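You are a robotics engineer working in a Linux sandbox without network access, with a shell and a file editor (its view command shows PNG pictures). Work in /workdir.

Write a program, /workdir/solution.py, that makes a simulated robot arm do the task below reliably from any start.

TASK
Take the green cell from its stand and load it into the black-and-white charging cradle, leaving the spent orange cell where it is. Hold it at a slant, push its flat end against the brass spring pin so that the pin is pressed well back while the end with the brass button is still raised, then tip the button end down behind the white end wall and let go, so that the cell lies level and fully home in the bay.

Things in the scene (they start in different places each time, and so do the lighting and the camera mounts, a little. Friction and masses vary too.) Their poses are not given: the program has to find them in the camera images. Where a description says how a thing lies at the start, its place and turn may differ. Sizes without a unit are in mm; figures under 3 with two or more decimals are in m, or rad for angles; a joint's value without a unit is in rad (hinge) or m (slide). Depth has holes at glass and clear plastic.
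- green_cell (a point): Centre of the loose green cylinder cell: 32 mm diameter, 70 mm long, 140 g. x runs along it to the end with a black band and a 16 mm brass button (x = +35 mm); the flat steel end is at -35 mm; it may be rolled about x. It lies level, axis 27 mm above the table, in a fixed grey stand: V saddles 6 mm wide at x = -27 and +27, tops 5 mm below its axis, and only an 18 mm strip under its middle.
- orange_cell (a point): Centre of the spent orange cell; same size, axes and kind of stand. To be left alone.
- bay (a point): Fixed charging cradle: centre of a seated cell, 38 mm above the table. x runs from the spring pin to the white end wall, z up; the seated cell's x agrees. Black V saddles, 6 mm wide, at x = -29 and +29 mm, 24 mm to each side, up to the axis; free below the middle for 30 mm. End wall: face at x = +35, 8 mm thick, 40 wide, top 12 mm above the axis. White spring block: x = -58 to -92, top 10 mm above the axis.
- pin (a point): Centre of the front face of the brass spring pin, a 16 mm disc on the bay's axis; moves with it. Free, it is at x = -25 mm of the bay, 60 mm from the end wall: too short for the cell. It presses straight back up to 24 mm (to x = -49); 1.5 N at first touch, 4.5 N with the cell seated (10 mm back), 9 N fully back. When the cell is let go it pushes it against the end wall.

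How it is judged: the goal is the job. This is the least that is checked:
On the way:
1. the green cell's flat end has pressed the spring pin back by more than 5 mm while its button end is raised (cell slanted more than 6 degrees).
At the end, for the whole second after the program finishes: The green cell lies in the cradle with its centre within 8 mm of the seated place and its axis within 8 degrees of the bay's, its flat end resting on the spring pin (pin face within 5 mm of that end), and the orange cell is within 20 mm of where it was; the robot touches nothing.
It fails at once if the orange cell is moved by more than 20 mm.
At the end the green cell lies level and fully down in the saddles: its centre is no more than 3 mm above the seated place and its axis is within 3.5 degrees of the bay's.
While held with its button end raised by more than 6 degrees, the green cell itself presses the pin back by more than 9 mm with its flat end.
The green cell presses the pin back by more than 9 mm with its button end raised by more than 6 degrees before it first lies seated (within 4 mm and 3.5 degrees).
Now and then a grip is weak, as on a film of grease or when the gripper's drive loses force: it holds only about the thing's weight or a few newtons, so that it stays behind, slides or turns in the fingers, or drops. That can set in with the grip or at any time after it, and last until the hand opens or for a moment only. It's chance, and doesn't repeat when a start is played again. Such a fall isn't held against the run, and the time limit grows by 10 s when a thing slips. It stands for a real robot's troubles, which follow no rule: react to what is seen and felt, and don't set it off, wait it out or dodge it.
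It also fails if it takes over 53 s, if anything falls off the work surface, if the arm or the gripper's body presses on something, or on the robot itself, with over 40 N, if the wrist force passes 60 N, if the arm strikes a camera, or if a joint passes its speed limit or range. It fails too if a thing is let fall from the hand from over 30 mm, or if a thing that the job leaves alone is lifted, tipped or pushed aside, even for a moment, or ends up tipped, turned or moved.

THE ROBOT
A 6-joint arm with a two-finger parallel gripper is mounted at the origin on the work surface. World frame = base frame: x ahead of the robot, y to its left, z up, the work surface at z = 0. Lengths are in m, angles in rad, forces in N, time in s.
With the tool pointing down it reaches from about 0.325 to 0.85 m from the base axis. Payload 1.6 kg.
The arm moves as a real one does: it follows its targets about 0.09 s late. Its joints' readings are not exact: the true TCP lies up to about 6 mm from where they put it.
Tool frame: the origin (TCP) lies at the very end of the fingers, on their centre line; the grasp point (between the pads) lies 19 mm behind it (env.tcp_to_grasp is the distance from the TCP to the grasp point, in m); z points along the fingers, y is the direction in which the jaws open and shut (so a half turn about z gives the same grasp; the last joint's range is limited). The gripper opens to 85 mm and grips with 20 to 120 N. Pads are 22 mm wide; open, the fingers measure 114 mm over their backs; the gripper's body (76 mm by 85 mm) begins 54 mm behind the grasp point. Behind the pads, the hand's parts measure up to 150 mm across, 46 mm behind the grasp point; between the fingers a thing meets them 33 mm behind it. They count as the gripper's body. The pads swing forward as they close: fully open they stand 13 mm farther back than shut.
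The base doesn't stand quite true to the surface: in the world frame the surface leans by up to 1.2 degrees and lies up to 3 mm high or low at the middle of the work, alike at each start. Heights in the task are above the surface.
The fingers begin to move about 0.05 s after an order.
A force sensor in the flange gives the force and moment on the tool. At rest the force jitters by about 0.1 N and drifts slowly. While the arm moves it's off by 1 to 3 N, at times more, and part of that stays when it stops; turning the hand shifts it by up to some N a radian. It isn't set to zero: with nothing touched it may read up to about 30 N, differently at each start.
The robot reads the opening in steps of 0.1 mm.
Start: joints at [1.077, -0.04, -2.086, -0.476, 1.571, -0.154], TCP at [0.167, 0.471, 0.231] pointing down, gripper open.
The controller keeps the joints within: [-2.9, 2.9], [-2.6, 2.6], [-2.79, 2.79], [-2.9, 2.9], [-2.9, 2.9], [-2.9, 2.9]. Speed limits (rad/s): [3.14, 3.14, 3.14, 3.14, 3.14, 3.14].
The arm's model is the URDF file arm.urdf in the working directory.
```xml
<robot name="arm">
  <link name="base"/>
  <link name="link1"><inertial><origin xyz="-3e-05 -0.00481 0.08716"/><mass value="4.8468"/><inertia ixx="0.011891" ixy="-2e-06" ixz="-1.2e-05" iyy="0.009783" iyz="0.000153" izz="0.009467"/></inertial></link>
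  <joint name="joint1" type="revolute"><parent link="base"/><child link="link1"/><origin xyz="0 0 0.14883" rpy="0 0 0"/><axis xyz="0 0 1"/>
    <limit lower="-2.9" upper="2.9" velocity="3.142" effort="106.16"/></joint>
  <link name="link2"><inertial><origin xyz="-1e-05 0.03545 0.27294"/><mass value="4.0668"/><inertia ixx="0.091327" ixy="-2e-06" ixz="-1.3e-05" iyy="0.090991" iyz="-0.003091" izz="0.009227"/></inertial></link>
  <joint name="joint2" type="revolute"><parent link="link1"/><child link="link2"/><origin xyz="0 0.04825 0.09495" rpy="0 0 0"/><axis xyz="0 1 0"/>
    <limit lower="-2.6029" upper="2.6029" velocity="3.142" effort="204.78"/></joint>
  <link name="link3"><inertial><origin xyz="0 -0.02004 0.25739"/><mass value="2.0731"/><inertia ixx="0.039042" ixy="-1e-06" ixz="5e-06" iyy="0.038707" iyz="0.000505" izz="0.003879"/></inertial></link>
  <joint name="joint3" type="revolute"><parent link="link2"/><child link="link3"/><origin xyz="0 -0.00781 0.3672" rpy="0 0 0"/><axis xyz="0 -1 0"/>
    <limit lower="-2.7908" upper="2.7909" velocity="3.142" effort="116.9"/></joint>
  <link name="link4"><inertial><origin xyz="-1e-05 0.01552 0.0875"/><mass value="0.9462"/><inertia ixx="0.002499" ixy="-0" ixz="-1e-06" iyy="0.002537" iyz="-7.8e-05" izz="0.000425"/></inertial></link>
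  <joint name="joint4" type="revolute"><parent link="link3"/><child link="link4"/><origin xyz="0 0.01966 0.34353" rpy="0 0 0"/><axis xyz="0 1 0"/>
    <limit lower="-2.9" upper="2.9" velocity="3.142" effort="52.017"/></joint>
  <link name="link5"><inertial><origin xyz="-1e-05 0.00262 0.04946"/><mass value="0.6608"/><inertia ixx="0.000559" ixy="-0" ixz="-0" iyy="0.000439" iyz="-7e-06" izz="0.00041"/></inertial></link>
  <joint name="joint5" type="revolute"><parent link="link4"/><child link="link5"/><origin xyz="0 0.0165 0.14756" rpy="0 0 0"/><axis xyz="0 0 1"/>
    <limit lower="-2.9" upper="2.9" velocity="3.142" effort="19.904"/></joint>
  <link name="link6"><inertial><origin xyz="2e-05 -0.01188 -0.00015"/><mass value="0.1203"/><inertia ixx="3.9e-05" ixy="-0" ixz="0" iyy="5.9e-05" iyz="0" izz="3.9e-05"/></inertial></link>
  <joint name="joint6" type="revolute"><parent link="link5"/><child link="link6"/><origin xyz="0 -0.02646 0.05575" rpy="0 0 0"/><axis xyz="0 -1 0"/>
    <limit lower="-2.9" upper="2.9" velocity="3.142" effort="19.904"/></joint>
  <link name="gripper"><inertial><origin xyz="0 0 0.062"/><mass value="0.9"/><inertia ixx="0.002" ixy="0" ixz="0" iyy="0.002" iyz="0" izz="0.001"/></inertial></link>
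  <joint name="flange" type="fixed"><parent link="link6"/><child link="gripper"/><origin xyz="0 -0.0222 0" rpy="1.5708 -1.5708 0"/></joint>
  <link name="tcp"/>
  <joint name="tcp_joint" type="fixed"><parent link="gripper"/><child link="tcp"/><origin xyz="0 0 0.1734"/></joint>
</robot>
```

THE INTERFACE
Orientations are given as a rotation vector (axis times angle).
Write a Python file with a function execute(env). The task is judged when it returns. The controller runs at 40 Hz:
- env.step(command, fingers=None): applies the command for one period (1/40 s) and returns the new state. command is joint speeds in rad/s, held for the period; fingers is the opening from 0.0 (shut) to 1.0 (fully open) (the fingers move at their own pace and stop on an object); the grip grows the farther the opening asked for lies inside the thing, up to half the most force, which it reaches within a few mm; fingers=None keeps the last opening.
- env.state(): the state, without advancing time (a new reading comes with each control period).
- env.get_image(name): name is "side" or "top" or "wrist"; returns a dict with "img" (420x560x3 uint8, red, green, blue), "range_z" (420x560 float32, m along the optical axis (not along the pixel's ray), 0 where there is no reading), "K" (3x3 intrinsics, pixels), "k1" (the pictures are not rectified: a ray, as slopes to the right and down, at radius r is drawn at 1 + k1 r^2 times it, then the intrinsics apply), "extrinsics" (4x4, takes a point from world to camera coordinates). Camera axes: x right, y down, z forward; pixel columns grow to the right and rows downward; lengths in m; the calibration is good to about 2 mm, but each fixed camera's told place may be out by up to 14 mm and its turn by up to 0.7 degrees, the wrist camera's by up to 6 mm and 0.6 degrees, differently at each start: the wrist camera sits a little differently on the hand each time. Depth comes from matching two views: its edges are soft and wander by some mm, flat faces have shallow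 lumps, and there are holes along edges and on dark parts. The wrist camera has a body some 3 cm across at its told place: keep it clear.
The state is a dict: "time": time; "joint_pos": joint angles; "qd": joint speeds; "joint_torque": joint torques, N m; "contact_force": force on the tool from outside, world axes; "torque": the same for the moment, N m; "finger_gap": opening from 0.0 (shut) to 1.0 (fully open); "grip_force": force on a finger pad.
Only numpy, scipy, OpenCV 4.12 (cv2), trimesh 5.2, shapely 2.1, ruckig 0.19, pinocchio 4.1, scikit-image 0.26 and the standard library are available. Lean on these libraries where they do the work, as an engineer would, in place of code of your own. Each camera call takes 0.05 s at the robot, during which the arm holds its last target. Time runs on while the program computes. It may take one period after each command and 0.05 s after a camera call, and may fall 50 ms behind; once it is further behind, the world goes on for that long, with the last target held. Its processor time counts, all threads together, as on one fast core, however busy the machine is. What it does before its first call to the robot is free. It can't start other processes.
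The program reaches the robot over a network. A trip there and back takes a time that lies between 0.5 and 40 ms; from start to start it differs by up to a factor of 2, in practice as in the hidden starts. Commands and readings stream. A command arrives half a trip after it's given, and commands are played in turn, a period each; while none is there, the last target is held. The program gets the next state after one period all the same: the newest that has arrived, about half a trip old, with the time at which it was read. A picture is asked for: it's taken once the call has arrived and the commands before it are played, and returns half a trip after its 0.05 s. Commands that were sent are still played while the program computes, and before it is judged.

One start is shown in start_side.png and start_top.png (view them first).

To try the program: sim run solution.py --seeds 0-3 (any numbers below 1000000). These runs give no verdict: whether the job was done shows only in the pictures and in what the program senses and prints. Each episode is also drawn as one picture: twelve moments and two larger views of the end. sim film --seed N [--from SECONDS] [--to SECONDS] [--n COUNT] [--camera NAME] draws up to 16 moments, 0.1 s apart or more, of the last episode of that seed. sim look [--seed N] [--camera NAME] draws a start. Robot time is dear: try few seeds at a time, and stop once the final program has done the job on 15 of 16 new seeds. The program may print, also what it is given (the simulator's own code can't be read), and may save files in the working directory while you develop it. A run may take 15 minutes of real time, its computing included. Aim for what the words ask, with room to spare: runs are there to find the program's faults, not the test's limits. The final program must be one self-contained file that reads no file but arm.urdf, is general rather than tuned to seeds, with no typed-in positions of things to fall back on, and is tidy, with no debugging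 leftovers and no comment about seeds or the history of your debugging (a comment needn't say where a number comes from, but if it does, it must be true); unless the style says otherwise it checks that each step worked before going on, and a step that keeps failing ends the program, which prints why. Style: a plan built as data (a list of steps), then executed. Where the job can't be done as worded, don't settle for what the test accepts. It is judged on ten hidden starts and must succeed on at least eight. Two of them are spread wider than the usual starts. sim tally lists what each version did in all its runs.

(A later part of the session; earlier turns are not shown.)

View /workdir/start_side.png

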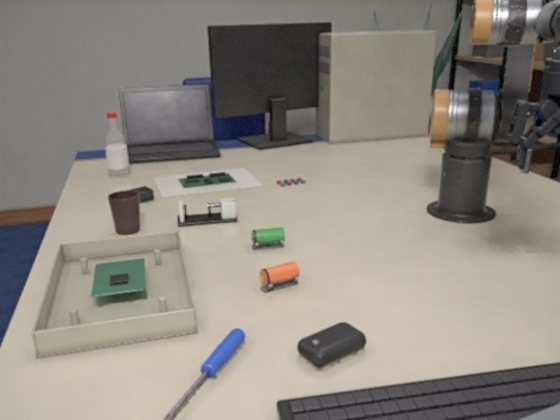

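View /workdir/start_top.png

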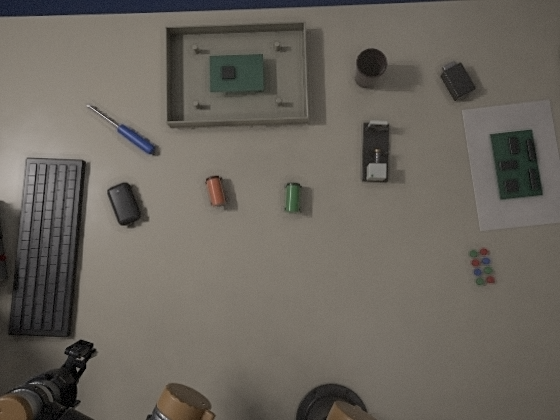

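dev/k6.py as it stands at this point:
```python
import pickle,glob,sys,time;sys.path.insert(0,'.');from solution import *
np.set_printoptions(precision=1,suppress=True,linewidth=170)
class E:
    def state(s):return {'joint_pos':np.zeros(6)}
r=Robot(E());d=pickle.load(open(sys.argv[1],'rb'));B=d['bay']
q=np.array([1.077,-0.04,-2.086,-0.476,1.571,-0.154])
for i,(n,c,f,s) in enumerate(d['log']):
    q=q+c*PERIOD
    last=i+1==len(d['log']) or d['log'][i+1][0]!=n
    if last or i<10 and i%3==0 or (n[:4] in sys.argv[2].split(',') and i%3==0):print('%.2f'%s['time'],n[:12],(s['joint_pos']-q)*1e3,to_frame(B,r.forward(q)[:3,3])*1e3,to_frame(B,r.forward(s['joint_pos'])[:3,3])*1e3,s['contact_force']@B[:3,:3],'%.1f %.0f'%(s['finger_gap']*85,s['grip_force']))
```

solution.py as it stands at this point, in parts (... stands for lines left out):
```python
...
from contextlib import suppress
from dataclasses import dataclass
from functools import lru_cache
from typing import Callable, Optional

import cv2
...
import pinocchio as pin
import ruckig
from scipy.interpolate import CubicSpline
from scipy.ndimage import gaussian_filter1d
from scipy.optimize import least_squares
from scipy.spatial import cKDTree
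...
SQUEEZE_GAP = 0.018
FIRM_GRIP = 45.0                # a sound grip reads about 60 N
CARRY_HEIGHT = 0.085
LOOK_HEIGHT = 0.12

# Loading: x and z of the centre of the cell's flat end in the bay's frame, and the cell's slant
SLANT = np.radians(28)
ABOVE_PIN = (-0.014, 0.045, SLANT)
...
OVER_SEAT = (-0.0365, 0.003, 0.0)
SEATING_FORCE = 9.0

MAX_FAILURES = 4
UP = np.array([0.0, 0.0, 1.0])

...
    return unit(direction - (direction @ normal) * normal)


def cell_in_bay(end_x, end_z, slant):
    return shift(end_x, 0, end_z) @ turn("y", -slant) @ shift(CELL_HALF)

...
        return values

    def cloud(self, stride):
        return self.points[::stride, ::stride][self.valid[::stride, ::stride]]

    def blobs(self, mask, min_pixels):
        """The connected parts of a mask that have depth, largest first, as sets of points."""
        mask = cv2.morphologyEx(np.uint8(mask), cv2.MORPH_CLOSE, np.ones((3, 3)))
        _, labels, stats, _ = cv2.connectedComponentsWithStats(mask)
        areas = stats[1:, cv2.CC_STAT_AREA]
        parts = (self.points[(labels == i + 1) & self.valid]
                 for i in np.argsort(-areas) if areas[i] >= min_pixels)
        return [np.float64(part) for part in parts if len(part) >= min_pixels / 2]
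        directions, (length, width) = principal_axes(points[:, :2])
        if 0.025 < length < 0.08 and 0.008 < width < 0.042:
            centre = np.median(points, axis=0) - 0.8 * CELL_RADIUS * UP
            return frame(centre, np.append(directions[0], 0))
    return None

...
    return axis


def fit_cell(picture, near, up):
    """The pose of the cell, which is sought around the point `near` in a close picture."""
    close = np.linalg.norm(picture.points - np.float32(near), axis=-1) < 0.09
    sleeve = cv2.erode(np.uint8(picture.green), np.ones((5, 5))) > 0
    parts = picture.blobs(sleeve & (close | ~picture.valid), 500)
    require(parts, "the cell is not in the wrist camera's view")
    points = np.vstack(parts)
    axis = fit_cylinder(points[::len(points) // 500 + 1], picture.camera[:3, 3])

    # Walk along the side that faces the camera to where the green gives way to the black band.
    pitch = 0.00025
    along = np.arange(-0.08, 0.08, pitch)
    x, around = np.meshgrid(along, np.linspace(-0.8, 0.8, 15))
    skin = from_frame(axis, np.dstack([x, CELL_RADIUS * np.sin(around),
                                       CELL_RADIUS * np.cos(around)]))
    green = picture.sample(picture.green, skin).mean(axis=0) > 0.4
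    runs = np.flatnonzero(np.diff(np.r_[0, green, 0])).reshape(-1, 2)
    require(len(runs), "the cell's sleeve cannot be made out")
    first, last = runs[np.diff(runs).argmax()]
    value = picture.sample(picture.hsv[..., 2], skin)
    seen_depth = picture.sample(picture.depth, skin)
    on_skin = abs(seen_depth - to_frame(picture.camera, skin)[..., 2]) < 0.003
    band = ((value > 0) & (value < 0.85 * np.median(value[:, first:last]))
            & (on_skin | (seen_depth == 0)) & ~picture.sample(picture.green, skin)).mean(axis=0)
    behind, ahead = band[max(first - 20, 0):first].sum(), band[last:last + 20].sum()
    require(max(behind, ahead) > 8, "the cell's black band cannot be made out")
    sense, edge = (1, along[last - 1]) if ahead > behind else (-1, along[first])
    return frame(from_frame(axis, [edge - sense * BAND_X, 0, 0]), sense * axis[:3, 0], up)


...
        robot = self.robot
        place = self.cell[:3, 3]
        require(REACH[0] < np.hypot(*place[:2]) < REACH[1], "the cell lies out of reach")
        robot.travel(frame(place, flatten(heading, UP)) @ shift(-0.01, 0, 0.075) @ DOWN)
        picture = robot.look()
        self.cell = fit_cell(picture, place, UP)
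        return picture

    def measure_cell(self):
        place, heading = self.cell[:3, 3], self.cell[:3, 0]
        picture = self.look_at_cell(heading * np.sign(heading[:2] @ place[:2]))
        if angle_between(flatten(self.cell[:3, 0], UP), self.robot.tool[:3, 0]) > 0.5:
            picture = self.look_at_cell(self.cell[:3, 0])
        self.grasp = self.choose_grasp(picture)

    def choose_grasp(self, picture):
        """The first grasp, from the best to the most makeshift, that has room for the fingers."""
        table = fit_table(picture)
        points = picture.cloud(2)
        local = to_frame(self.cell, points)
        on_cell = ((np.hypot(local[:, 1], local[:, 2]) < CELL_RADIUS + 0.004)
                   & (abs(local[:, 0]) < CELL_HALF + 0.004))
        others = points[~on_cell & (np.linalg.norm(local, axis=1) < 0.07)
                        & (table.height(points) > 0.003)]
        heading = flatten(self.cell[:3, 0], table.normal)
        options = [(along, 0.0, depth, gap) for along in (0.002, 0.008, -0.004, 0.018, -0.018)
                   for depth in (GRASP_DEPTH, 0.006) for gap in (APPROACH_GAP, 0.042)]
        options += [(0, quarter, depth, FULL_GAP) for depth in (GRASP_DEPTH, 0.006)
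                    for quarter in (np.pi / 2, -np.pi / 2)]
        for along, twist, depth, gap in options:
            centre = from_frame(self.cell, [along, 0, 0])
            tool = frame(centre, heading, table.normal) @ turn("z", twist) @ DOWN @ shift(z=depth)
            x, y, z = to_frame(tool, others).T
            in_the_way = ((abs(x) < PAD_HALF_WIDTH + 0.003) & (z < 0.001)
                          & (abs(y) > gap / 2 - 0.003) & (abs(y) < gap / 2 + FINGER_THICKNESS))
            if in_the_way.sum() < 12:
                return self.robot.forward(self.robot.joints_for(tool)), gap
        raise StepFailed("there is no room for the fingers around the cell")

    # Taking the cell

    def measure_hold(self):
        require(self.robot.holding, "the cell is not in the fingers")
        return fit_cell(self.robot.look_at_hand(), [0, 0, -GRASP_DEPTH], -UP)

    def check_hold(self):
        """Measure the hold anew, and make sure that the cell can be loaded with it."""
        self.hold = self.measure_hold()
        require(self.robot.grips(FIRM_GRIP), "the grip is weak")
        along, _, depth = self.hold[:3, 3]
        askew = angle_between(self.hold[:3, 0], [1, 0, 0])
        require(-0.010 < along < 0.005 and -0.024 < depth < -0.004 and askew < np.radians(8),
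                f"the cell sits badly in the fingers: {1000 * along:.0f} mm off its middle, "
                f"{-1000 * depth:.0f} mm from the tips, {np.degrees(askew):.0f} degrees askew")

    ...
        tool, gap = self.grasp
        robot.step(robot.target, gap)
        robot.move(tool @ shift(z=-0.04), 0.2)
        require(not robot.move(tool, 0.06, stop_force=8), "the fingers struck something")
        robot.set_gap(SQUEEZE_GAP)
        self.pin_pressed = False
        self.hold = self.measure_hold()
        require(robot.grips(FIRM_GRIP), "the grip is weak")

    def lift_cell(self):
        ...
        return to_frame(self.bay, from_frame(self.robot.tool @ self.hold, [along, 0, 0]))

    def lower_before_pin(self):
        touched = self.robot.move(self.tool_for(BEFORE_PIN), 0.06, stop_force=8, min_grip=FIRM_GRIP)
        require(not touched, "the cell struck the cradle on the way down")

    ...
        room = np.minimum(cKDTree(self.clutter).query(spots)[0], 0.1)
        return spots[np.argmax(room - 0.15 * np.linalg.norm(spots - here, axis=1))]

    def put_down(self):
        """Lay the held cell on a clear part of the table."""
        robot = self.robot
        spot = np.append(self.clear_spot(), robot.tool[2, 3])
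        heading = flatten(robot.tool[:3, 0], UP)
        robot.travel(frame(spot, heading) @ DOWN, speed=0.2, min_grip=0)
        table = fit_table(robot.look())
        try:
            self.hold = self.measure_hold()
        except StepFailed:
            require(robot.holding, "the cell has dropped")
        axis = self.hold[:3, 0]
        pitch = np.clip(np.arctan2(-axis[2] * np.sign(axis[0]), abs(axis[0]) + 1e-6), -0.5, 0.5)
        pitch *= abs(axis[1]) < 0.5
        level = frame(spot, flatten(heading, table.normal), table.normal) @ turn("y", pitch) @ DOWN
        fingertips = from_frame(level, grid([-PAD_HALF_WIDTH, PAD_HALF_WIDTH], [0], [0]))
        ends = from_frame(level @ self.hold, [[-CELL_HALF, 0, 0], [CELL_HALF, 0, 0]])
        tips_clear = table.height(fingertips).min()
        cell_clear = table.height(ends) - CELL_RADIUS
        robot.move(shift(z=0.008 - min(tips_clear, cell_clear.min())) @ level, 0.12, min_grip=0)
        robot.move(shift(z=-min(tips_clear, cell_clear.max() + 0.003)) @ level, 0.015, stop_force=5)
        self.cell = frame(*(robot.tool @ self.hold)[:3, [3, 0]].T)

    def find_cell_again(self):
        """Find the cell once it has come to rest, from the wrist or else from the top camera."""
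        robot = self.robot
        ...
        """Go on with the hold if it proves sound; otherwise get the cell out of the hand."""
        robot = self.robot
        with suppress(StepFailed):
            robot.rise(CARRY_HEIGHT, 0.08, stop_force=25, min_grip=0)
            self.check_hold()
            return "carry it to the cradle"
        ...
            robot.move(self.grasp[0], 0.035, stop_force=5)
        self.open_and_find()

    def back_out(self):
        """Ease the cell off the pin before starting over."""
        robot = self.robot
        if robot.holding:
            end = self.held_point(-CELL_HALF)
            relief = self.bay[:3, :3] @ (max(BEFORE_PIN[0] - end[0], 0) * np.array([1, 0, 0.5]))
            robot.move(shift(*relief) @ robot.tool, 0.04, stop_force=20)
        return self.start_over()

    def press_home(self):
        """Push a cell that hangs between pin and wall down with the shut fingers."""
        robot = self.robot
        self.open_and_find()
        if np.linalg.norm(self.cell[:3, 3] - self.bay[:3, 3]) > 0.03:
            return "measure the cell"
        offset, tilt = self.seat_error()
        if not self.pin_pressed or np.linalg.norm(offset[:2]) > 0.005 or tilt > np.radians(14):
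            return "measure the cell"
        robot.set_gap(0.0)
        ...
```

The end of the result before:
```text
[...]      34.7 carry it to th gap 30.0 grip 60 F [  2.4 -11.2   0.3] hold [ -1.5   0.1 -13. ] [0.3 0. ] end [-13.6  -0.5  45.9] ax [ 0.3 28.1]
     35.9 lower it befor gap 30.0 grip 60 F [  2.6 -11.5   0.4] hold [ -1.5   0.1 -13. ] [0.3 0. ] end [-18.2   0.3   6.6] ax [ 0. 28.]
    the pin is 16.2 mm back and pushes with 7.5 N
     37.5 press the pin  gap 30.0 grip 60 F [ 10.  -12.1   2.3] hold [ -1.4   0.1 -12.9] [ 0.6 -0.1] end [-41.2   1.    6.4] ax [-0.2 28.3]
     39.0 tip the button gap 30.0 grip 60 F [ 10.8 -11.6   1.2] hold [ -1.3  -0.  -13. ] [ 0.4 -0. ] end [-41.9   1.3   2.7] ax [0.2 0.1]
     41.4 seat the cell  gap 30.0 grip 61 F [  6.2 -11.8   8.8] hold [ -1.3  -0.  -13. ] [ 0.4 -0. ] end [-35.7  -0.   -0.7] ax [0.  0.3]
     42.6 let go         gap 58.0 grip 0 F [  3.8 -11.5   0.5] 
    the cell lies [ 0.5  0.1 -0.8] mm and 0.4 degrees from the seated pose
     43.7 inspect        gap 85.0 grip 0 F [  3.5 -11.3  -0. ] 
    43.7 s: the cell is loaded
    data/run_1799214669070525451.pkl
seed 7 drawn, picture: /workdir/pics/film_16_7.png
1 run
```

```bash
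cd /workdir; cat > dev/pics.py <<'E'
import pickle,sys,cv2,numpy as np
d=pickle.load(open(sys.argv[1],'rb'));t0,t1=map(float,sys.argv[2:4]);I=[]
for n,c,raw,st in d['pics']:
    if t0<=st['time']<=t1:
        im=np.ascontiguousarray(raw['img'][...,::-1]);cv2.putText(im,'%.1f %s'%(st['time'],n),(5,20),0,.6,(0,255,255),2);I.append(im)
I=I[:9]
while len(I)%3:I.append(I[0]*0)
cv2.imwrite(sys.argv[4],np.vstack([np.hstack(I[i:i+3]) for i in range(0,len(I),3)]))
E
python3 dev/pics.py data/run_1799214549751310208.pkl 16 24 m.png; python3 dev/pics.py data/run_1799214565300217790.pkl 10 16 m2.png;python3 dev/pics.py data/run_1799214669070525451.pkl 18 30 m3.png; python3 dev/k6.py data/run_1799214669070525451.pkl pres,R:ba | awk '$1>20.2 && $1<23.5'
```

View /workdir/m.png

View /workdir/m2.png

View /workdir/m3.png

```text
20.27 press the pi [ 2.   4.6 11.7  8.  -0.7  2.6] [10.5  0.2 12. ] [13.9  0.4 11.1] [  5.  -10.9   0.6] 30.0 60
20.35 press the pi [ 2.   3.9 11.4  7.9 -0.7  2.3] [ 8.2  0.2 11.9] [11.7  0.3 11.3] [  5.5 -11.2   0.7] 30.0 60
20.43 press the pi [ 2.   3.2 11.2  7.9 -0.4  2.2] [ 6.   0.2 11.8] [ 9.5  0.4 11.6] [  5.9 -11.4   1.2] 30.0 60
20.50 press the pi [ 2.   2.7 11.1  8.   0.5  1.3] [ 3.8  0.2 11.8] [ 7.3  0.6 11.8] [  6.4 -11.8   1.6] 30.0 60
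20.57 press the pi [ 2.   2.3 11.   7.9  1.8 -0.2] [ 1.5  0.2 11.7] [ 5.2  0.8 12. ] [  7.4 -12.5   2. ] 30.0 60
20.65 press the pi [ 2.1  2.1 10.   8.4 -2.3  0.4] [-0.7  0.2 11.6] [ 2.4  0.1 11.4] [  1.3 -17.    1.4] 36.0 0
20.73 press the pi [ 1.5  1.8  7.1  7.  -2.2  0.5] [-2.2  0.2 11.5] [-0.2  0.1 10.8] [  2.2 -11.5   1.8] 44.7 0
20.80 press the pi [ 0.9  1.2  3.8  4.2 -1.6  0.2] [-2.9  0.2 11.5] [-1.9  0.1 10.9] [  3.  -11.1   2.1] 45.0 0
20.88 press the pi [ 0.4  0.6  1.   1.8 -1.1 -0.2] [-3.   0.2 11.5] [-2.9  0.2 10.9] [  2.7 -11.3   2. ] 45.0 0
20.95 press the pi [ 0.1  0.3 -0.1  0.6 -0.8 -0.2] [-3.   0.2 11.5] [-3.2  0.2 11.1] [  2.9 -11.3   1.8] 35.5 0
21.00 press the pi [ 0.1  0.1 -0.1 -0.1 -0.5 -0.2] [-3.   0.2 11.5] [-3.1  0.2 11.4] [  2.1 -11.2   3.5] 30.9 58
21.02 R:back_out [ 0.1  0.  -0.2 -0.1 -0.5 -0.2] [-3.   0.2 11.5] [-3.1  0.2 11.4] [  2.1 -11.3   3.4] 30.9 58
21.10 R:back_out [ 0.1  0.  -0.3 -0.1 -0.5 -0.2] [-3.   0.2 11.5] [-3.2  0.2 11.4] [  2.  -11.6   3.5] 30.9 58
21.18 R:back_out [-0.1  0.3 -1.1 -1.   3.6  2. ] [-2.8  0.2 11.6] [-3.   1.  11.4] [  2.2 -10.    1.9] 29.8 53
21.25 R:back_out [ 1.1  1.5 -5.1 -6.2  0.6  1.3] [-1.4  0.2 12.3] [-3.1  1.6 11.3] [  3.  -10.9   1.1] 29.4 64
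21.32 R:back_out [ -0.5   3.2 -11.1 -12.2   1.2   0. ] [ 1.2  0.2 13.6] [-2.9  1.4 11.2] [  1.9 -11.1   1.8] 29.4 63
21.40 R:back_out [ -2.4   3.9 -13.3 -13.5   1.7  -1.3] [ 3.9  0.2 14.9] [-1.2  0.6 11.6] [  0.1 -10.9   0.6] 29.4 63
21.48 R:back_out [ -4.    4.1 -14.7 -13.1   1.2  -4.5] [ 6.5  0.2 16.2] [ 0.7 -0.3 12.2] [ -7.5 -10.1   2. ] 29.4 63
21.55 R:back_out [ -4.6   4.1 -16.4 -12.7   0.1  -4.4] [ 9.2  0.2 17.6] [ 2.6 -0.7 12.7] [-13.8 -10.    3.3] 29.4 63
21.62 R:back_out [ -4.8   4.3 -17.  -12.1  -0.3  -4.4] [11.9  0.3 18.9] [ 4.9 -0.8 13.5] [-10.5 -10.5  -0.4] 29.4 63
21.70 R:back_out [ -4.9   4.3 -17.3 -11.7  -0.4  -4.3] [14.6  0.3 20.2] [ 7.4 -0.9 14.5] [-10.3 -11.7   0.6] 29.4 64
21.77 R:back_out [ -4.9   4.4 -17.5 -11.3  -0.6  -4.3] [17.3  0.3 21.6] [ 9.9 -0.9 15.6] [-11.3 -12.   -0.2] 29.4 65
21.85 R:back_out [ -4.6   4.  -15.9  -8.8  -0.7  -1.2] [19.4  0.3 22.6] [12.5 -0.8 16.6] [-11.4 -10.8  -0.7] 29.4 65
21.93 R:back_out [ -3.8   3.  -11.4  -3.5  -1.1  -0.4] [20.1  0.3 23. ] [14.8 -0.9 17.8] [-9.5 -9.3 -0.7] 29.4 66
22.00 R:back_out [-3.1  2.1 -7.7  0.9 -1.4  0.2] [20.1  0.3 23. ] [16.2 -0.9 18.5] [-10.3 -11.6  -0.3] 29.4 66
22.07 R:back_out [-2.7  1.9 -6.3  2.3 -1.4  0.4] [20.1  0.3 23. ] [16.7 -0.8 18.7] [-10.8 -10.3  -0.3] 29.4 66
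22.15 R:back_out [-2.7  1.8 -6.1  2.6 -1.4  0.5] [20.1  0.3 23. ] [16.7 -0.8 18.8] [-10.7 -10.5  -0.4] 29.4 66
22.23 R:back_out [-2.7  1.7 -6.1  2.7 -1.4  0.5] [20.1  0.3 23. ] [16.7 -0.8 18.8] [-11.1 -10.3  -0.5] 29.4 66
22.30 R:back_out [-2.7  3.  -5.8  1.9 -1.4  0.5] [20.1  0.3 23.4] [16.7 -0.8 18.8] [-11.3 -10.5  -0.5] 29.4 66
22.38 R:back_out [-2.7 10.  -4.1 -3.1 -1.4  0.5] [20.1  0.3 25.9] [16.7 -0.8 18.9] [-10.8 -10.5  -1.4] 29.4 66
22.45 R:back_out [ -2.6  20.5  -0.9 -10.8  -1.4   0.5] [20.   0.2 30.9] [17.1 -0.8 20.6] [-10.3 -10.   -1.8] 29.4 66
22.52 R:back_out [ -2.5  27.    1.8 -16.3  -1.3   0.5] [19.9  0.2 36.9] [17.7 -1.  25.1] [-9.5 -9.6 -1. ] 29.4 66
22.60 R:back_out [ -0.7  27.9   4.3 -21.   -0.9   0.6] [19.7  0.2 42.9] [19.3 -0.3 32.8] [  3.1 -12.4   1.4] 29.4 67
22.68 R:back_out [  0.1  24.2   5.1 -19.6  -0.8   0.6] [19.6  0.1 47.8] [20.1 -0.  40. ] [  2.9 -11.5   0.4] 29.4 67
22.75 R:back_out [ -0.5  14.9   3.4 -12.4  -0.8   0.6] [19.6  0.1 50.2] [20.  -0.4 45.6] [  2.8 -11.5   0.2] 29.4 67
22.82 R:back_out [-1.4  5.1  1.6 -4.7 -0.7  0.6] [19.6  0.1 50.6] [19.9 -1.  49.3] [  2.4 -11.5   1.2] 29.4 67
22.90 R:back_out [-1.8  1.   0.6 -1.  -0.5  0.6] [19.6  0.1 50.6] [19.6 -1.2 50.4] [  2.7 -11.2   0.6] 29.4 67
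22.98 R:back_out [-1.3  0.4  0.1  0.1 -0.5  0.6] [19.6  0.1 50.6] [19.4 -0.8 50.3] [  2.4 -11.9   0.2] 29.4 67
23.13 R:back_out [-1.2  1.  -0.8 -2.6  0.1 -0.1] [19.7  0.5 50.5] [19.4 -0.2 50.2] [  2.4 -11.5   0.4] 29.4 67
23.21 R:back_out [ -5.9   5.8  -5.4 -21.1   2.9  -4.8] [20.4  3.2 49.7] [19.3  0.3 49.8] [  2.6 -11.6   0.4] 29.4 67
23.28 R:back_out [-15.1  14.6 -15.  -55.4   8.6 -13.1] [21.9  9.5 48. ] [18.9  2.4 48.3] [  1.9 -12.5  -0.6] 29.4 67
23.36 R:back_out [-25.6  24.5 -24.2 -94.3  13.8 -22. ] [23.6 19.6 45.7] [19.8  7.  46.6] [  1.9 -12.8  -0.2] 29.4 67
23.43 R:back_out [ -32.9   31.3  -30.2 -121.7   17.6  -28.4] [24.5 31.8 43.7] [21.4 15.2 44.6] [  2.6 -12.2   0.2] 29.4 67
```

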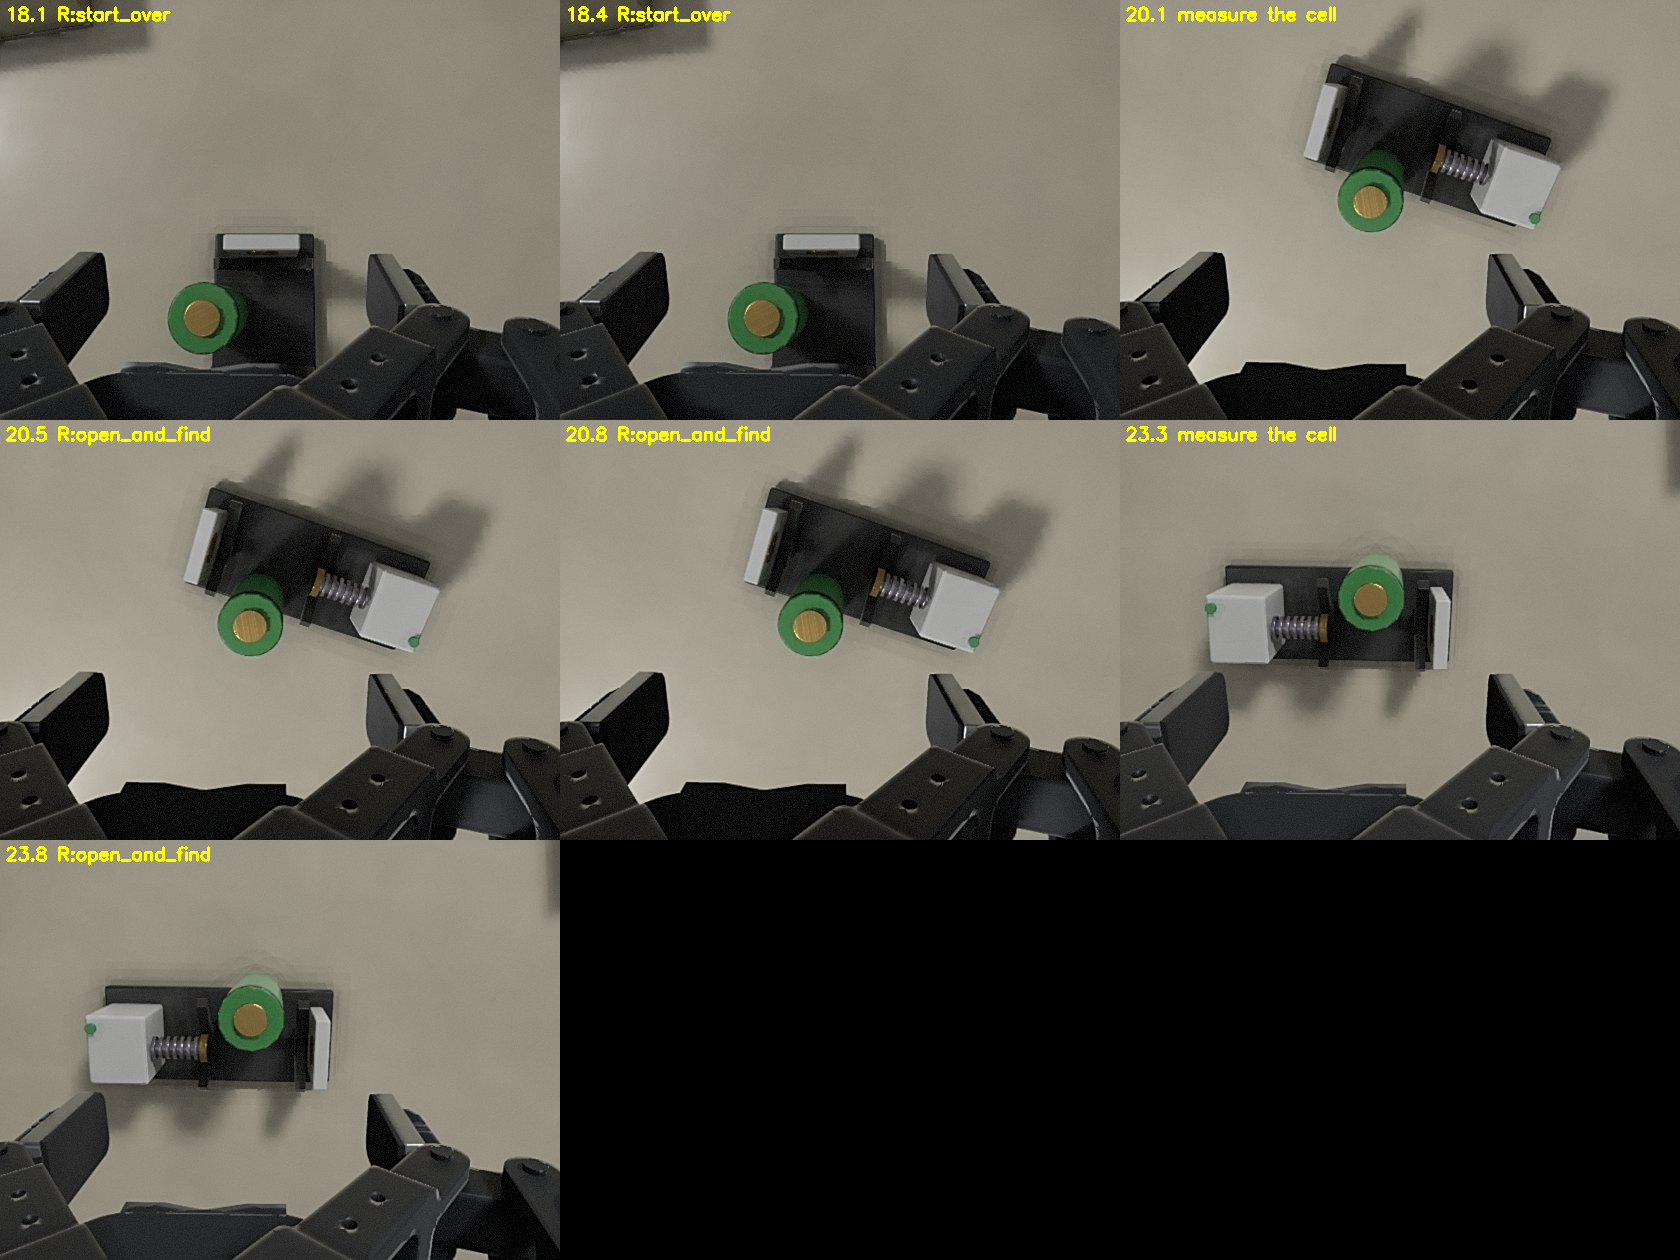

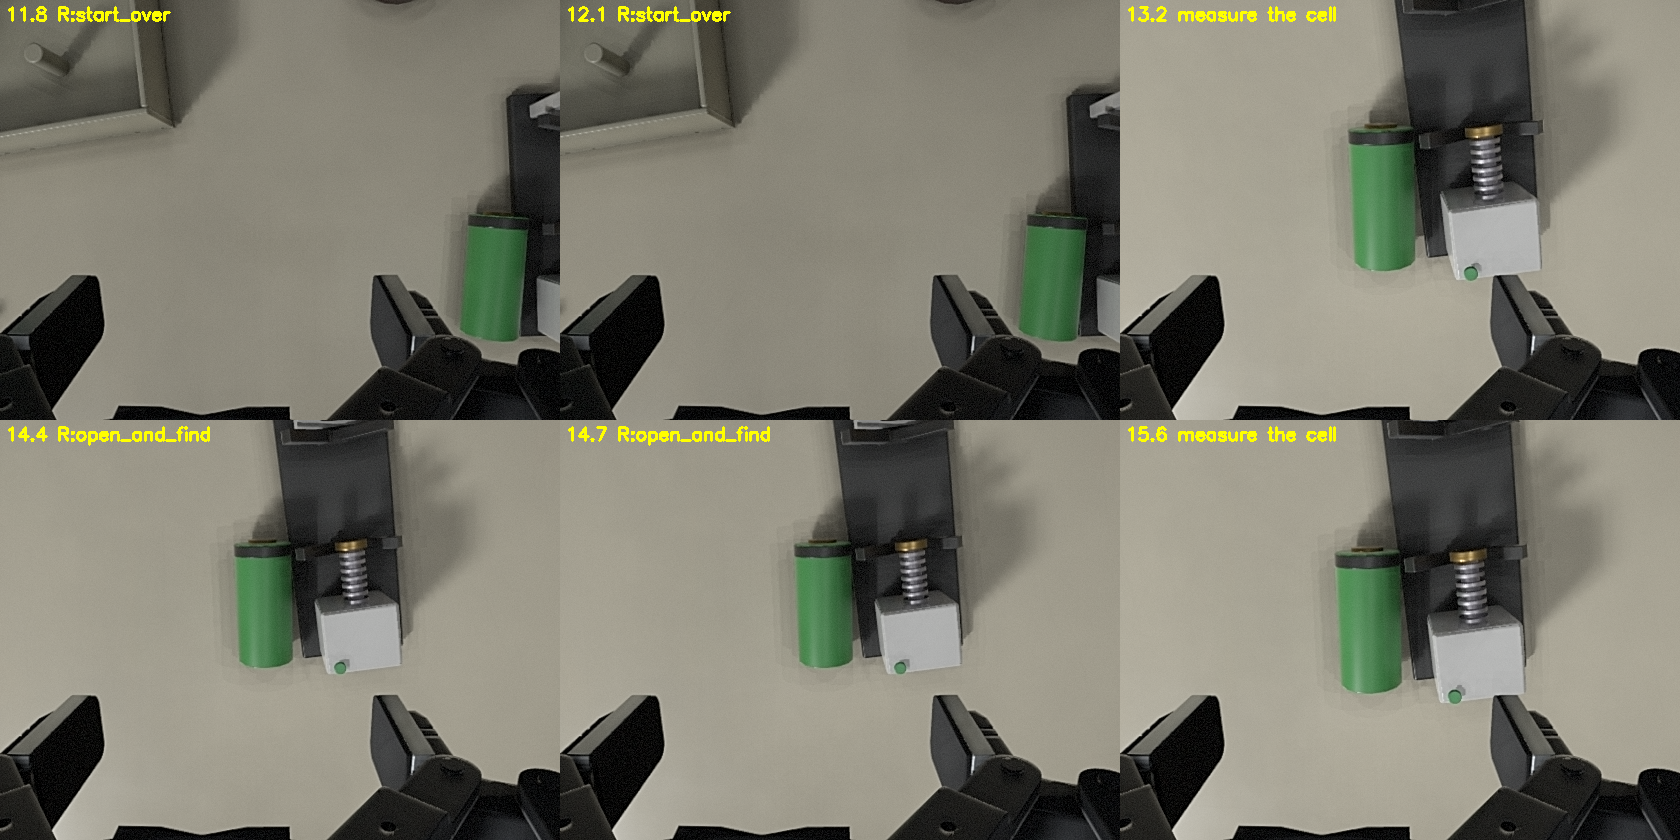

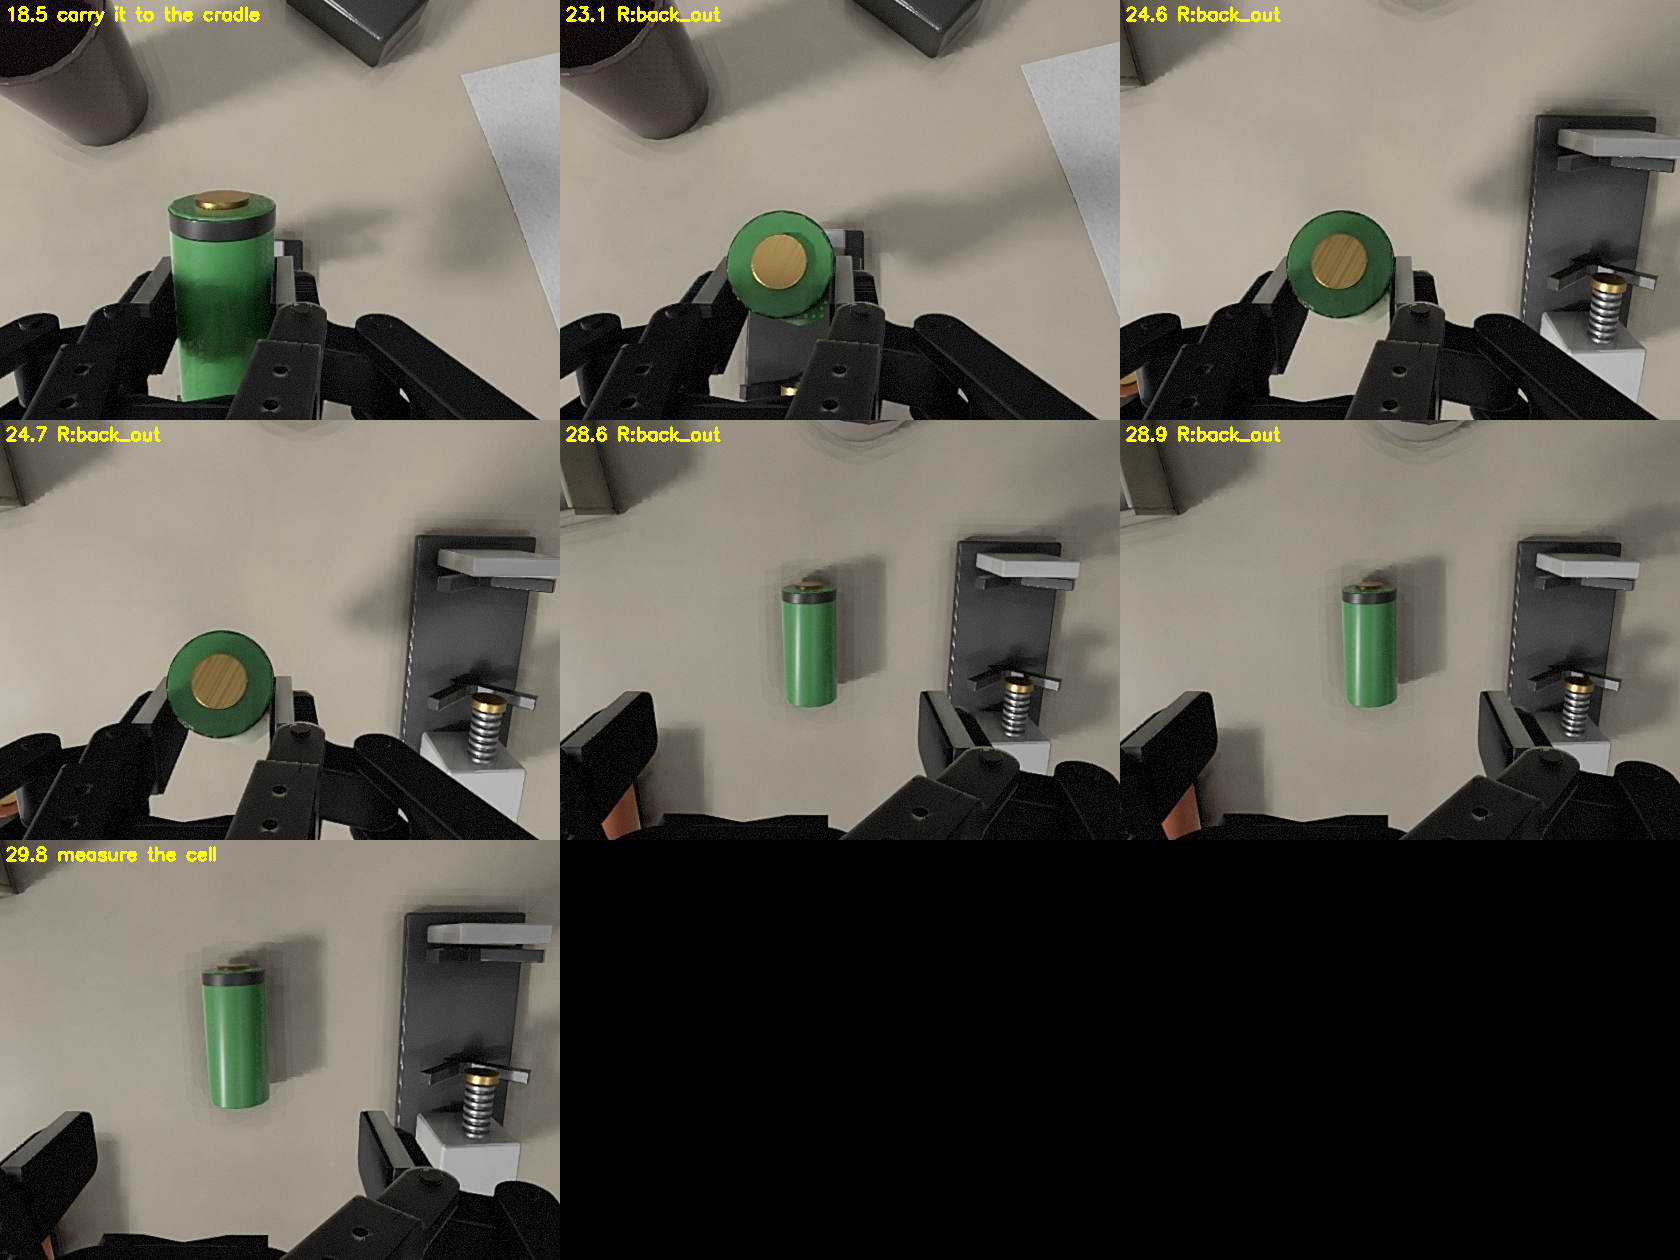

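```bash
cd /workdir; python3 - <<'E'
s=open('solution.py').read()
def rep(a,b,n=1):
    global s
    assert s.count(a)==n,(a,s.count(a))
    s=s.replace(a,b)
def cut(a,b,new):
    global s
    i=s.index(a);j=s.index(b,i);s=s[:i]+new+s[j:]
rep("import gaussian_filter1d","import binary_fill_holes, gaussian_filter1d")
rep("MAX_FAILURES = 4","MAX_FAILURES = 5")
rep("LOOK_HEIGHT = 0.12\n","LOOK_HEIGHT = 0.12\nMAX_LEAN = 0.6                  # of the hand, when it takes or lays down a cell that is not level\n")
rep('''def cell_in_bay(''','''def heading_of(cell):
    """The level direction of a cell's axis; for an upright cell, that away from the robot."""
    return flatten(cell[:3, 0] if abs(cell[2, 0]) < 0.95 else cell[:3, 3], UP)


def cell_in_bay(''')
rep('''        return self.points[::stride, ::stride][self.valid[::stride, ::stride]]
''','''        return self.points[::stride, ::stride][self.valid[::stride, ::stride]]

    def solid_cloud(self, stride):
        """The cloud without the false points that soft depth edges leave in mid-air."""
        depth = np.where(self.valid, self.depth, cv2.medianBlur(self.depth, 5))
        smooth = cv2.morphologyEx(depth, cv2.MORPH_GRADIENT, np.ones((3, 3))) < 0.003
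        return self.points[::stride, ::stride][(self.valid & smooth)[::stride, ::stride]]
''')
rep('''            return frame(centre, np.append(directions[0], 0))''','''            heading = directions[0] if length > 1.3 * width else centre[:2]
            return frame(centre, np.append(heading, 0))''')
cut('def fit_cell(','    axis = fit_cylinder(points[::','''def fit_cell(picture, near, up):
    """The pose of the cell, which is sought around the point `near` in a close picture."""
    close = np.linalg.norm(picture.points - np.float32(near), axis=-1) < 0.09
    green = cv2.erode(np.uint8(picture.green), np.ones((5, 5))) > 0
    parts = picture.blobs(green & (close | ~picture.valid), 500)
    require(parts, "the cell is not in the wrist camera's view")
    points = np.vstack(parts)
    cell = fit_button_end(picture, points, up)
    return fit_sleeve(picture, points, up) if cell is None else cell


def fit_button_end(picture, points, up):
    """The pose of a cell seen end on, as a button in a flat green ring, or None."""
    for button in picture.blobs(binary_fill_holes(picture.green) & ~picture.green, 300):
        centre = np.median(button, axis=0)
        ring = points[np.linalg.norm(points - centre, axis=1) < CELL_RADIUS - 0.001]
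        if len(ring) < 200 or (abs(principal_axes(button)[1][:2] - 0.015) > 0.004).any():
            continue
        directions, sizes = principal_axes(ring)
        axis = directions[2] * np.sign(directions[2] @ (picture.camera[:3, 3] - centre))
        if sizes[2] < 0.004:
            return frame(centre - CELL_HALF * axis, axis, up)
    return None


def fit_sleeve(picture, points, up):
    """The pose of a cell seen from the side."""
''')
cut('    def measure_cell(self)','    # Taking the cell','''    def measure_cell(self):
        heading = heading_of(self.cell)
        picture = self.look_at_cell(heading * np.copysign(1, heading @ self.cell[:3, 3]))
        if angle_between(heading_of(self.cell), self.robot.tool[:3, 0]) > 0.5:
            picture = self.look_at_cell(heading_of(self.cell))
        self.grasp = self.choose_grasp(picture)

    def grasp_options(self, up):
        """Tool poses and finger gaps for taking the cell, from the best to the most makeshift."""
        rise = np.arcsin(np.clip(self.cell[:3, 0] @ up, -1, 1))
        lean = np.clip(rise, -MAX_LEAN, MAX_LEAN)
        level = frame(np.zeros(3), flatten(heading_of(self.cell), up), up)
        places = (0.002, 0.008, -0.004, 0.018, -0.018)
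        twists = (0,)
        if abs(rise) > 0.8:
            places = np.sign(rise) * np.array([0.012, 0.02])
        if abs(rise) > 1.25:
            twists = np.radians([0, 45, -45, 90, -90])
        depths = (GRASP_DEPTH, 0.006)
        options = chain(product((lean, 0), places, twists, depths, (APPROACH_GAP, 0.042)),
                        product([0], [0], np.radians([90, -90]), depths, [FULL_GAP]))
        for pitch, along, twist, depth, gap in options:
            place = shift(*from_frame(self.cell, [along, 0, 0]))
            yield place @ level @ turn("z", twist) @ turn("y", -pitch) @ DOWN @ shift(z=depth), gap

    def choose_grasp(self, picture):
        """The first option that leaves room for the fingers and the hand."""
        table = fit_table(picture)
        points = picture.solid_cloud(2)
        local = to_frame(self.cell, points)
        on_cell = ((np.hypot(local[:, 1], local[:, 2]) < CELL_RADIUS + 0.004)
                   & (abs(local[:, 0]) < CELL_HALF + 0.004))
        on_robot = to_frame(self.robot.tool, points)[:, 2] < 0
        others = points[~on_cell & ~on_robot & (table.height(points) > 0.003)]
        for tool, gap in self.grasp_options(table.normal):
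            x, y, z = to_frame(tool, others).T
            at_fingers = ((abs(x) < PAD_HALF_WIDTH + 0.003) & (z < 0.001)
                          & (abs(y) > gap / 2 - 0.003) & (abs(y) < gap / 2 + FINGER_THICKNESS))
            at_hand = (abs(x) < 0.045) & (abs(y) < 0.075) & (z < -0.055)
            tips = from_frame(tool, grid([-PAD_HALF_WIDTH, PAD_HALF_WIDTH], [0], [0]))
            if (at_fingers | at_hand).sum() < 12 and table.height(tips).min() > 0.001:
                return self.robot.forward(self.robot.joints_for(tool)), gap
        raise StepFailed("there is no room for the fingers around the cell")

''')
rep("from typing","from itertools import chain, product\nfrom typing")
rep('''        require(not robot.move(tool, 0.06, stop_force=8)''','''        require(not robot.move(tool, 0.04, stop_force=8)''')
rep('''        self.hold = self.measure_hold()
        require(robot.grips(FIRM_GRIP), "the grip is weak")
''','''        require(robot.holding, "the fingers have closed on nothing")
        require(robot.grips(FIRM_GRIP), "the grip is weak")
''')
rep('''        touched = self.robot.move(self.tool_for(BEFORE_PIN), 0.06, stop_force=8, min_grip=FIRM_GRIP)''','''        touched = self.robot.move(self.tool_for(BEFORE_PIN), 0.04, stop_force=8, min_grip=FIRM_GRIP)''')
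cut('    def put_down(self)','    def find_cell_again','''    def put_down(self):
        """Lay the held cell on a clear part of the table."""
        robot = self.robot
        try:
            hold = self.measure_hold()
        except StepFailed:
            hold = shift(z=0.02) @ turn("y", np.pi / 2)     # the worst case: hanging by one end
        ends = from_frame(hold, [[-CELL_HALF, 0, 0], [CELL_HALF, 0, 0]])
        robot.rise(CARRY_HEIGHT + max(ends[:, 2].max(), 0), 0.1, min_grip=0)
        spot = np.append(self.clear_spot(), robot.tool[2, 3])
        axis = hold[:3, 0] * np.copysign(1, hold[0, 0])
        lean = turn("y", np.clip(-np.arcsin(axis[2]), -MAX_LEAN, MAX_LEAN))
        robot.travel(frame(spot, heading_of(robot.tool)) @ lean @ DOWN, speed=0.2, min_grip=0)

        table, tool = fit_table(robot.look()), robot.tool
        tips = from_frame(tool, grid([-PAD_HALF_WIDTH, PAD_HALF_WIDTH], [0], [0]))
        tips_clear = table.height(tips).min()
        cell_clear = table.height(from_frame(tool, ends)) - CELL_RADIUS
        near = shift(z=0.012 - min(tips_clear, cell_clear.min())) @ tool
        down = shift(z=-min(tips_clear, cell_clear.max() + 0.003)) @ tool
        if not robot.move(near, 0.05, stop_force=5, min_grip=0):
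            robot.move(down, 0.02, stop_force=5)

''')
cut('    def back_out','    def press_home','''    def back_out(self):
        """Ease the cell off the pin and start over, unless it has come to lie in the bay."""
        robot = self.robot
        with suppress(StepFailed):
            self.hold = self.measure_hold()
            pressed = max(PIN_FREE_X + 0.004 - self.held_point(-CELL_HALF)[0], 0)
            relief = self.bay[:3, :3] @ (pressed * np.array([1, 0, 0.5]))
            robot.move(shift(*relief) @ robot.tool, 0.03, stop_force=12, min_grip=0)
        return self.start_over() or ("inspect" if self.lies_in_bay() else None)

    def lies_in_bay(self):
        return self.pin_pressed and np.linalg.norm(self.cell[:3, 3] - self.bay[:3, 3]) < 0.02

''')
rep('''        if np.linalg.norm(self.cell[:3, 3] - self.bay[:3, 3]) > 0.03:
''','''        if not self.lies_in_bay():
''')
rep("if not self.pin_pressed or np.linalg.norm(offset[:2])","if np.linalg.norm(offset[:2])")
rep("robot.rise(CARRY_HEIGHT, 0.08, stop_force=25, min_grip=0)","robot.rise(CARRY_HEIGHT, 0.08, min_grip=0)")
rep("frame(place, flatten(heading, UP))","frame(place, heading)")
open('solution.py','w').write(s)
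E
cat > dev/k9.py <<'E'
import pickle,glob,sys,time;sys.path.insert(0,'.');from solution import *
np.set_printoptions(precision=2,suppress=True,linewidth=170);inv=np.linalg.inv
class E:
    def state(s):return {'joint_pos':np.array([1.077,-0.04,-2.086,-0.476,1.571,-0.154])}
for f in sorted(glob.glob('data/run*'))[int(sys.argv[1]):]:
    d=pickle.load(open(f,'rb'));j=Job(E());print(f)
    for n,c,raw,st in d['pics']:
        if c!='wrist' or n[:4] in('surv',) or 'cradle' in n and 'carry' not in n:continue
        j.robot.state=st;t=time.process_time()
        try:
            if st['grip_force']>0:
                C=fit_cell(Picture(raw,d['mount']),[0,0,-.013],-UP)
                if abs(C[0,0])<.99:print(' %.1f'%st['time'],n,'hand',C[:3,3]*1e3,C[:3,0])
            elif n[:4]=='meas':
                P=Picture(raw,inv(d['told']@raw['extrinsics'])@d['mount']);j.cell=C=fit_cell(P,j.robot.tool[:3,3]-[0,0,.075],UP)
                T,g=j.choose_grasp(P);h=inv(T)@C
                print(' %.1f'%st['time'],n,C[:3,3]*1e3,C[:3,0],'grasp',h[:3,3]*1e3,h[:3,0],g,'%.2fs'%(time.process_time()-t))
        except StepFailed as e:print(' %.1f'%st['time'],n,e)
E
python3 dev/k9.py 0
```

```text
data/run_1799214204820532306.pkl
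 4.7 measure the cell [529.26 350.77  21.58] [ 1.   -0.08 -0.01] grasp [ -2.   0. -13.] [ 1. -0. -0.] 0.058 0.12s
data/run_1799214207513145154.pkl
 4.8 measure the cell [497.78 380.83  21.48] [ 0.97  0.23 -0.01] grasp [ -2.  -0. -13.] [ 1.  0. -0.] 0.058 0.06s
data/run_1799214307339418660.pkl
 4.9 measure the cell [456.06 282.65  29.24] [ 0.9  -0.44 -0.01] grasp [ -2.   0. -13.] [ 1. -0. -0.] 0.058 0.07s
data/run_1799214315906389523.pkl
 4.5 measure the cell [529.15 350.93  20.78] [ 1.   -0.09 -0.01] grasp [ -2.   0. -13.] [ 1. -0. -0.] 0.058 0.09s
data/run_1799214330879748720.pkl
 5.0 measure the cell [528.16 204.12  22.72] [ 0.95 -0.32 -0.01] grasp [ -2.   0. -13.] [ 1. -0. -0.] 0.058 0.09s
 11.3 measure the cell [527.85 204.19  22.65] [ 0.95 -0.32 -0.01] grasp [ -2.   0. -13.] [ 1. -0. -0.] 0.058 0.09s
data/run_1799214376329272064.pkl
 4.8 measure the cell [551.38 206.73  22.29] [ 0.94 -0.35 -0.02] grasp [ -2.   0. -13.] [ 1. -0.  0.] 0.058 0.08s
 7.1 measure the cell [551.5  206.78  22.2 ] [ 0.94 -0.35 -0.01] grasp [ -2.   0. -13.] [ 1. -0. -0.] 0.058 0.08s
 25.4 measure the cell [ 576.49 -124.74   12.66] [ 1.    0.05 -0.01] grasp [ -2.  -0. -13.] [ 1.  0. -0.] 0.058 0.07s
 42.2 measure the cell [ 576.84 -124.08   12.54] [ 1.    0.05 -0.02] grasp [ -2.  -0. -13.] [ 1.  0. -0.] 0.058 0.08s
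data/run_1799214549751310208.pkl
 4.0 measure the cell [410.6  158.71  22.6 ] [ 0.9  -0.44 -0.01] grasp [ -2.   0. -13.] [ 1. -0. -0.] 0.058 0.05s
 10.9 measure the cell [409.92 159.1   22.59] [ 0.89 -0.45 -0.01] grasp [ -2.   0. -13.] [ 1. -0. -0.] 0.058 0.06s
 20.1 measure the cell [482.54 -39.56  38.75] [0.01 0.01 1.  ] grasp [-6.76  0.07 -3.08] [ 0.56 -0.01 -0.83] 0.058 0.03s
 23.3 measure the cell [482.61 -38.94  38.73] [ 0.01 -0.    1.  ] grasp [-6.76 -0.05 -3.08] [ 0.56  0.   -0.83] 0.058 0.03s
 26.7 measure the cell [482.43 -39.43  38.75] [0.01 0.01 1.  ] grasp [-6.75  0.06 -3.08] [ 0.56 -0.01 -0.83] 0.058 0.03s
 30.0 measure the cell [482.58 -39.    38.79] [0.01 0.   1.  ] grasp [-6.79 -0.02 -3.1 ] [ 0.57  0.   -0.82] 0.058 0.04s
data/run_1799214565300217790.pkl
 4.8 measure the cell [554.99 208.47  21.65] [ 0.98 -0.17 -0.02] grasp [ -2.   0. -13.] [ 1. -0.  0.] 0.058 0.08s
 13.2 measure the cell [ 585.04 -146.15   12.08] [ 0.98 -0.2  -0.02] grasp [-0.  0. -6.] [ 0.  1. -0.] 0.085 0.09s
 15.6 measure the cell [ 584.98 -146.26   12.07] [ 0.98 -0.19 -0.02] grasp [ -0.   0. -13.] [ 0.  1. -0.] 0.085 0.08s
 18.7 take the cell hand [-0.66  0.37 -5.22] [0. 1. 0.]
 19.8 carry it to the cradle hand [-0.62  0.22 -5.04] [-0.  1.  0.]
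 19.9 R:start_over hand [-0.61  0.35 -5.03] [ 0.  1. -0.]
 20.9 R:start_over hand [-0.62  0.42 -5.15] [0. 1. 0.]
 21.0 R:start_over hand [-0.64  0.38 -5.03] [0. 1. 0.]
 26.9 measure the cell [585.02 -71.19  11.82] [ 0.98 -0.2  -0.02] grasp [ -2.   0. -13.] [ 1. -0. -0.] 0.058 0.07s
data/run_1799214669070525451.pkl
 4.7 measure the cell [547.82 293.55  21.4 ] [ 0.94  0.33 -0.02] grasp [ -2.   0. -13.] [ 1. -0.  0.] 0.058 0.08s
 11.8 measure the cell [547.76 293.44  21.37] [ 0.95  0.33 -0.03] grasp [ -2.   0. -13.] [ 1. -0.  0.] 0.058 0.09s
 23.1 R:back_out hand [-2.02  0.08  6.77] [ 0.53 -0.01 -0.85]
 24.6 R:back_out hand [-1.89  0.02  6.84] [ 0.53 -0.01 -0.85]
 24.7 R:back_out hand [-1.88  0.08  6.89] [ 0.53 -0.01 -0.85]
 29.8 measure the cell [601.72 -66.82  11.86] [ 0.99 -0.15 -0.02] grasp [ -2.   0. -13.] [ 1. -0. -0.] 0.058 0.08s
```

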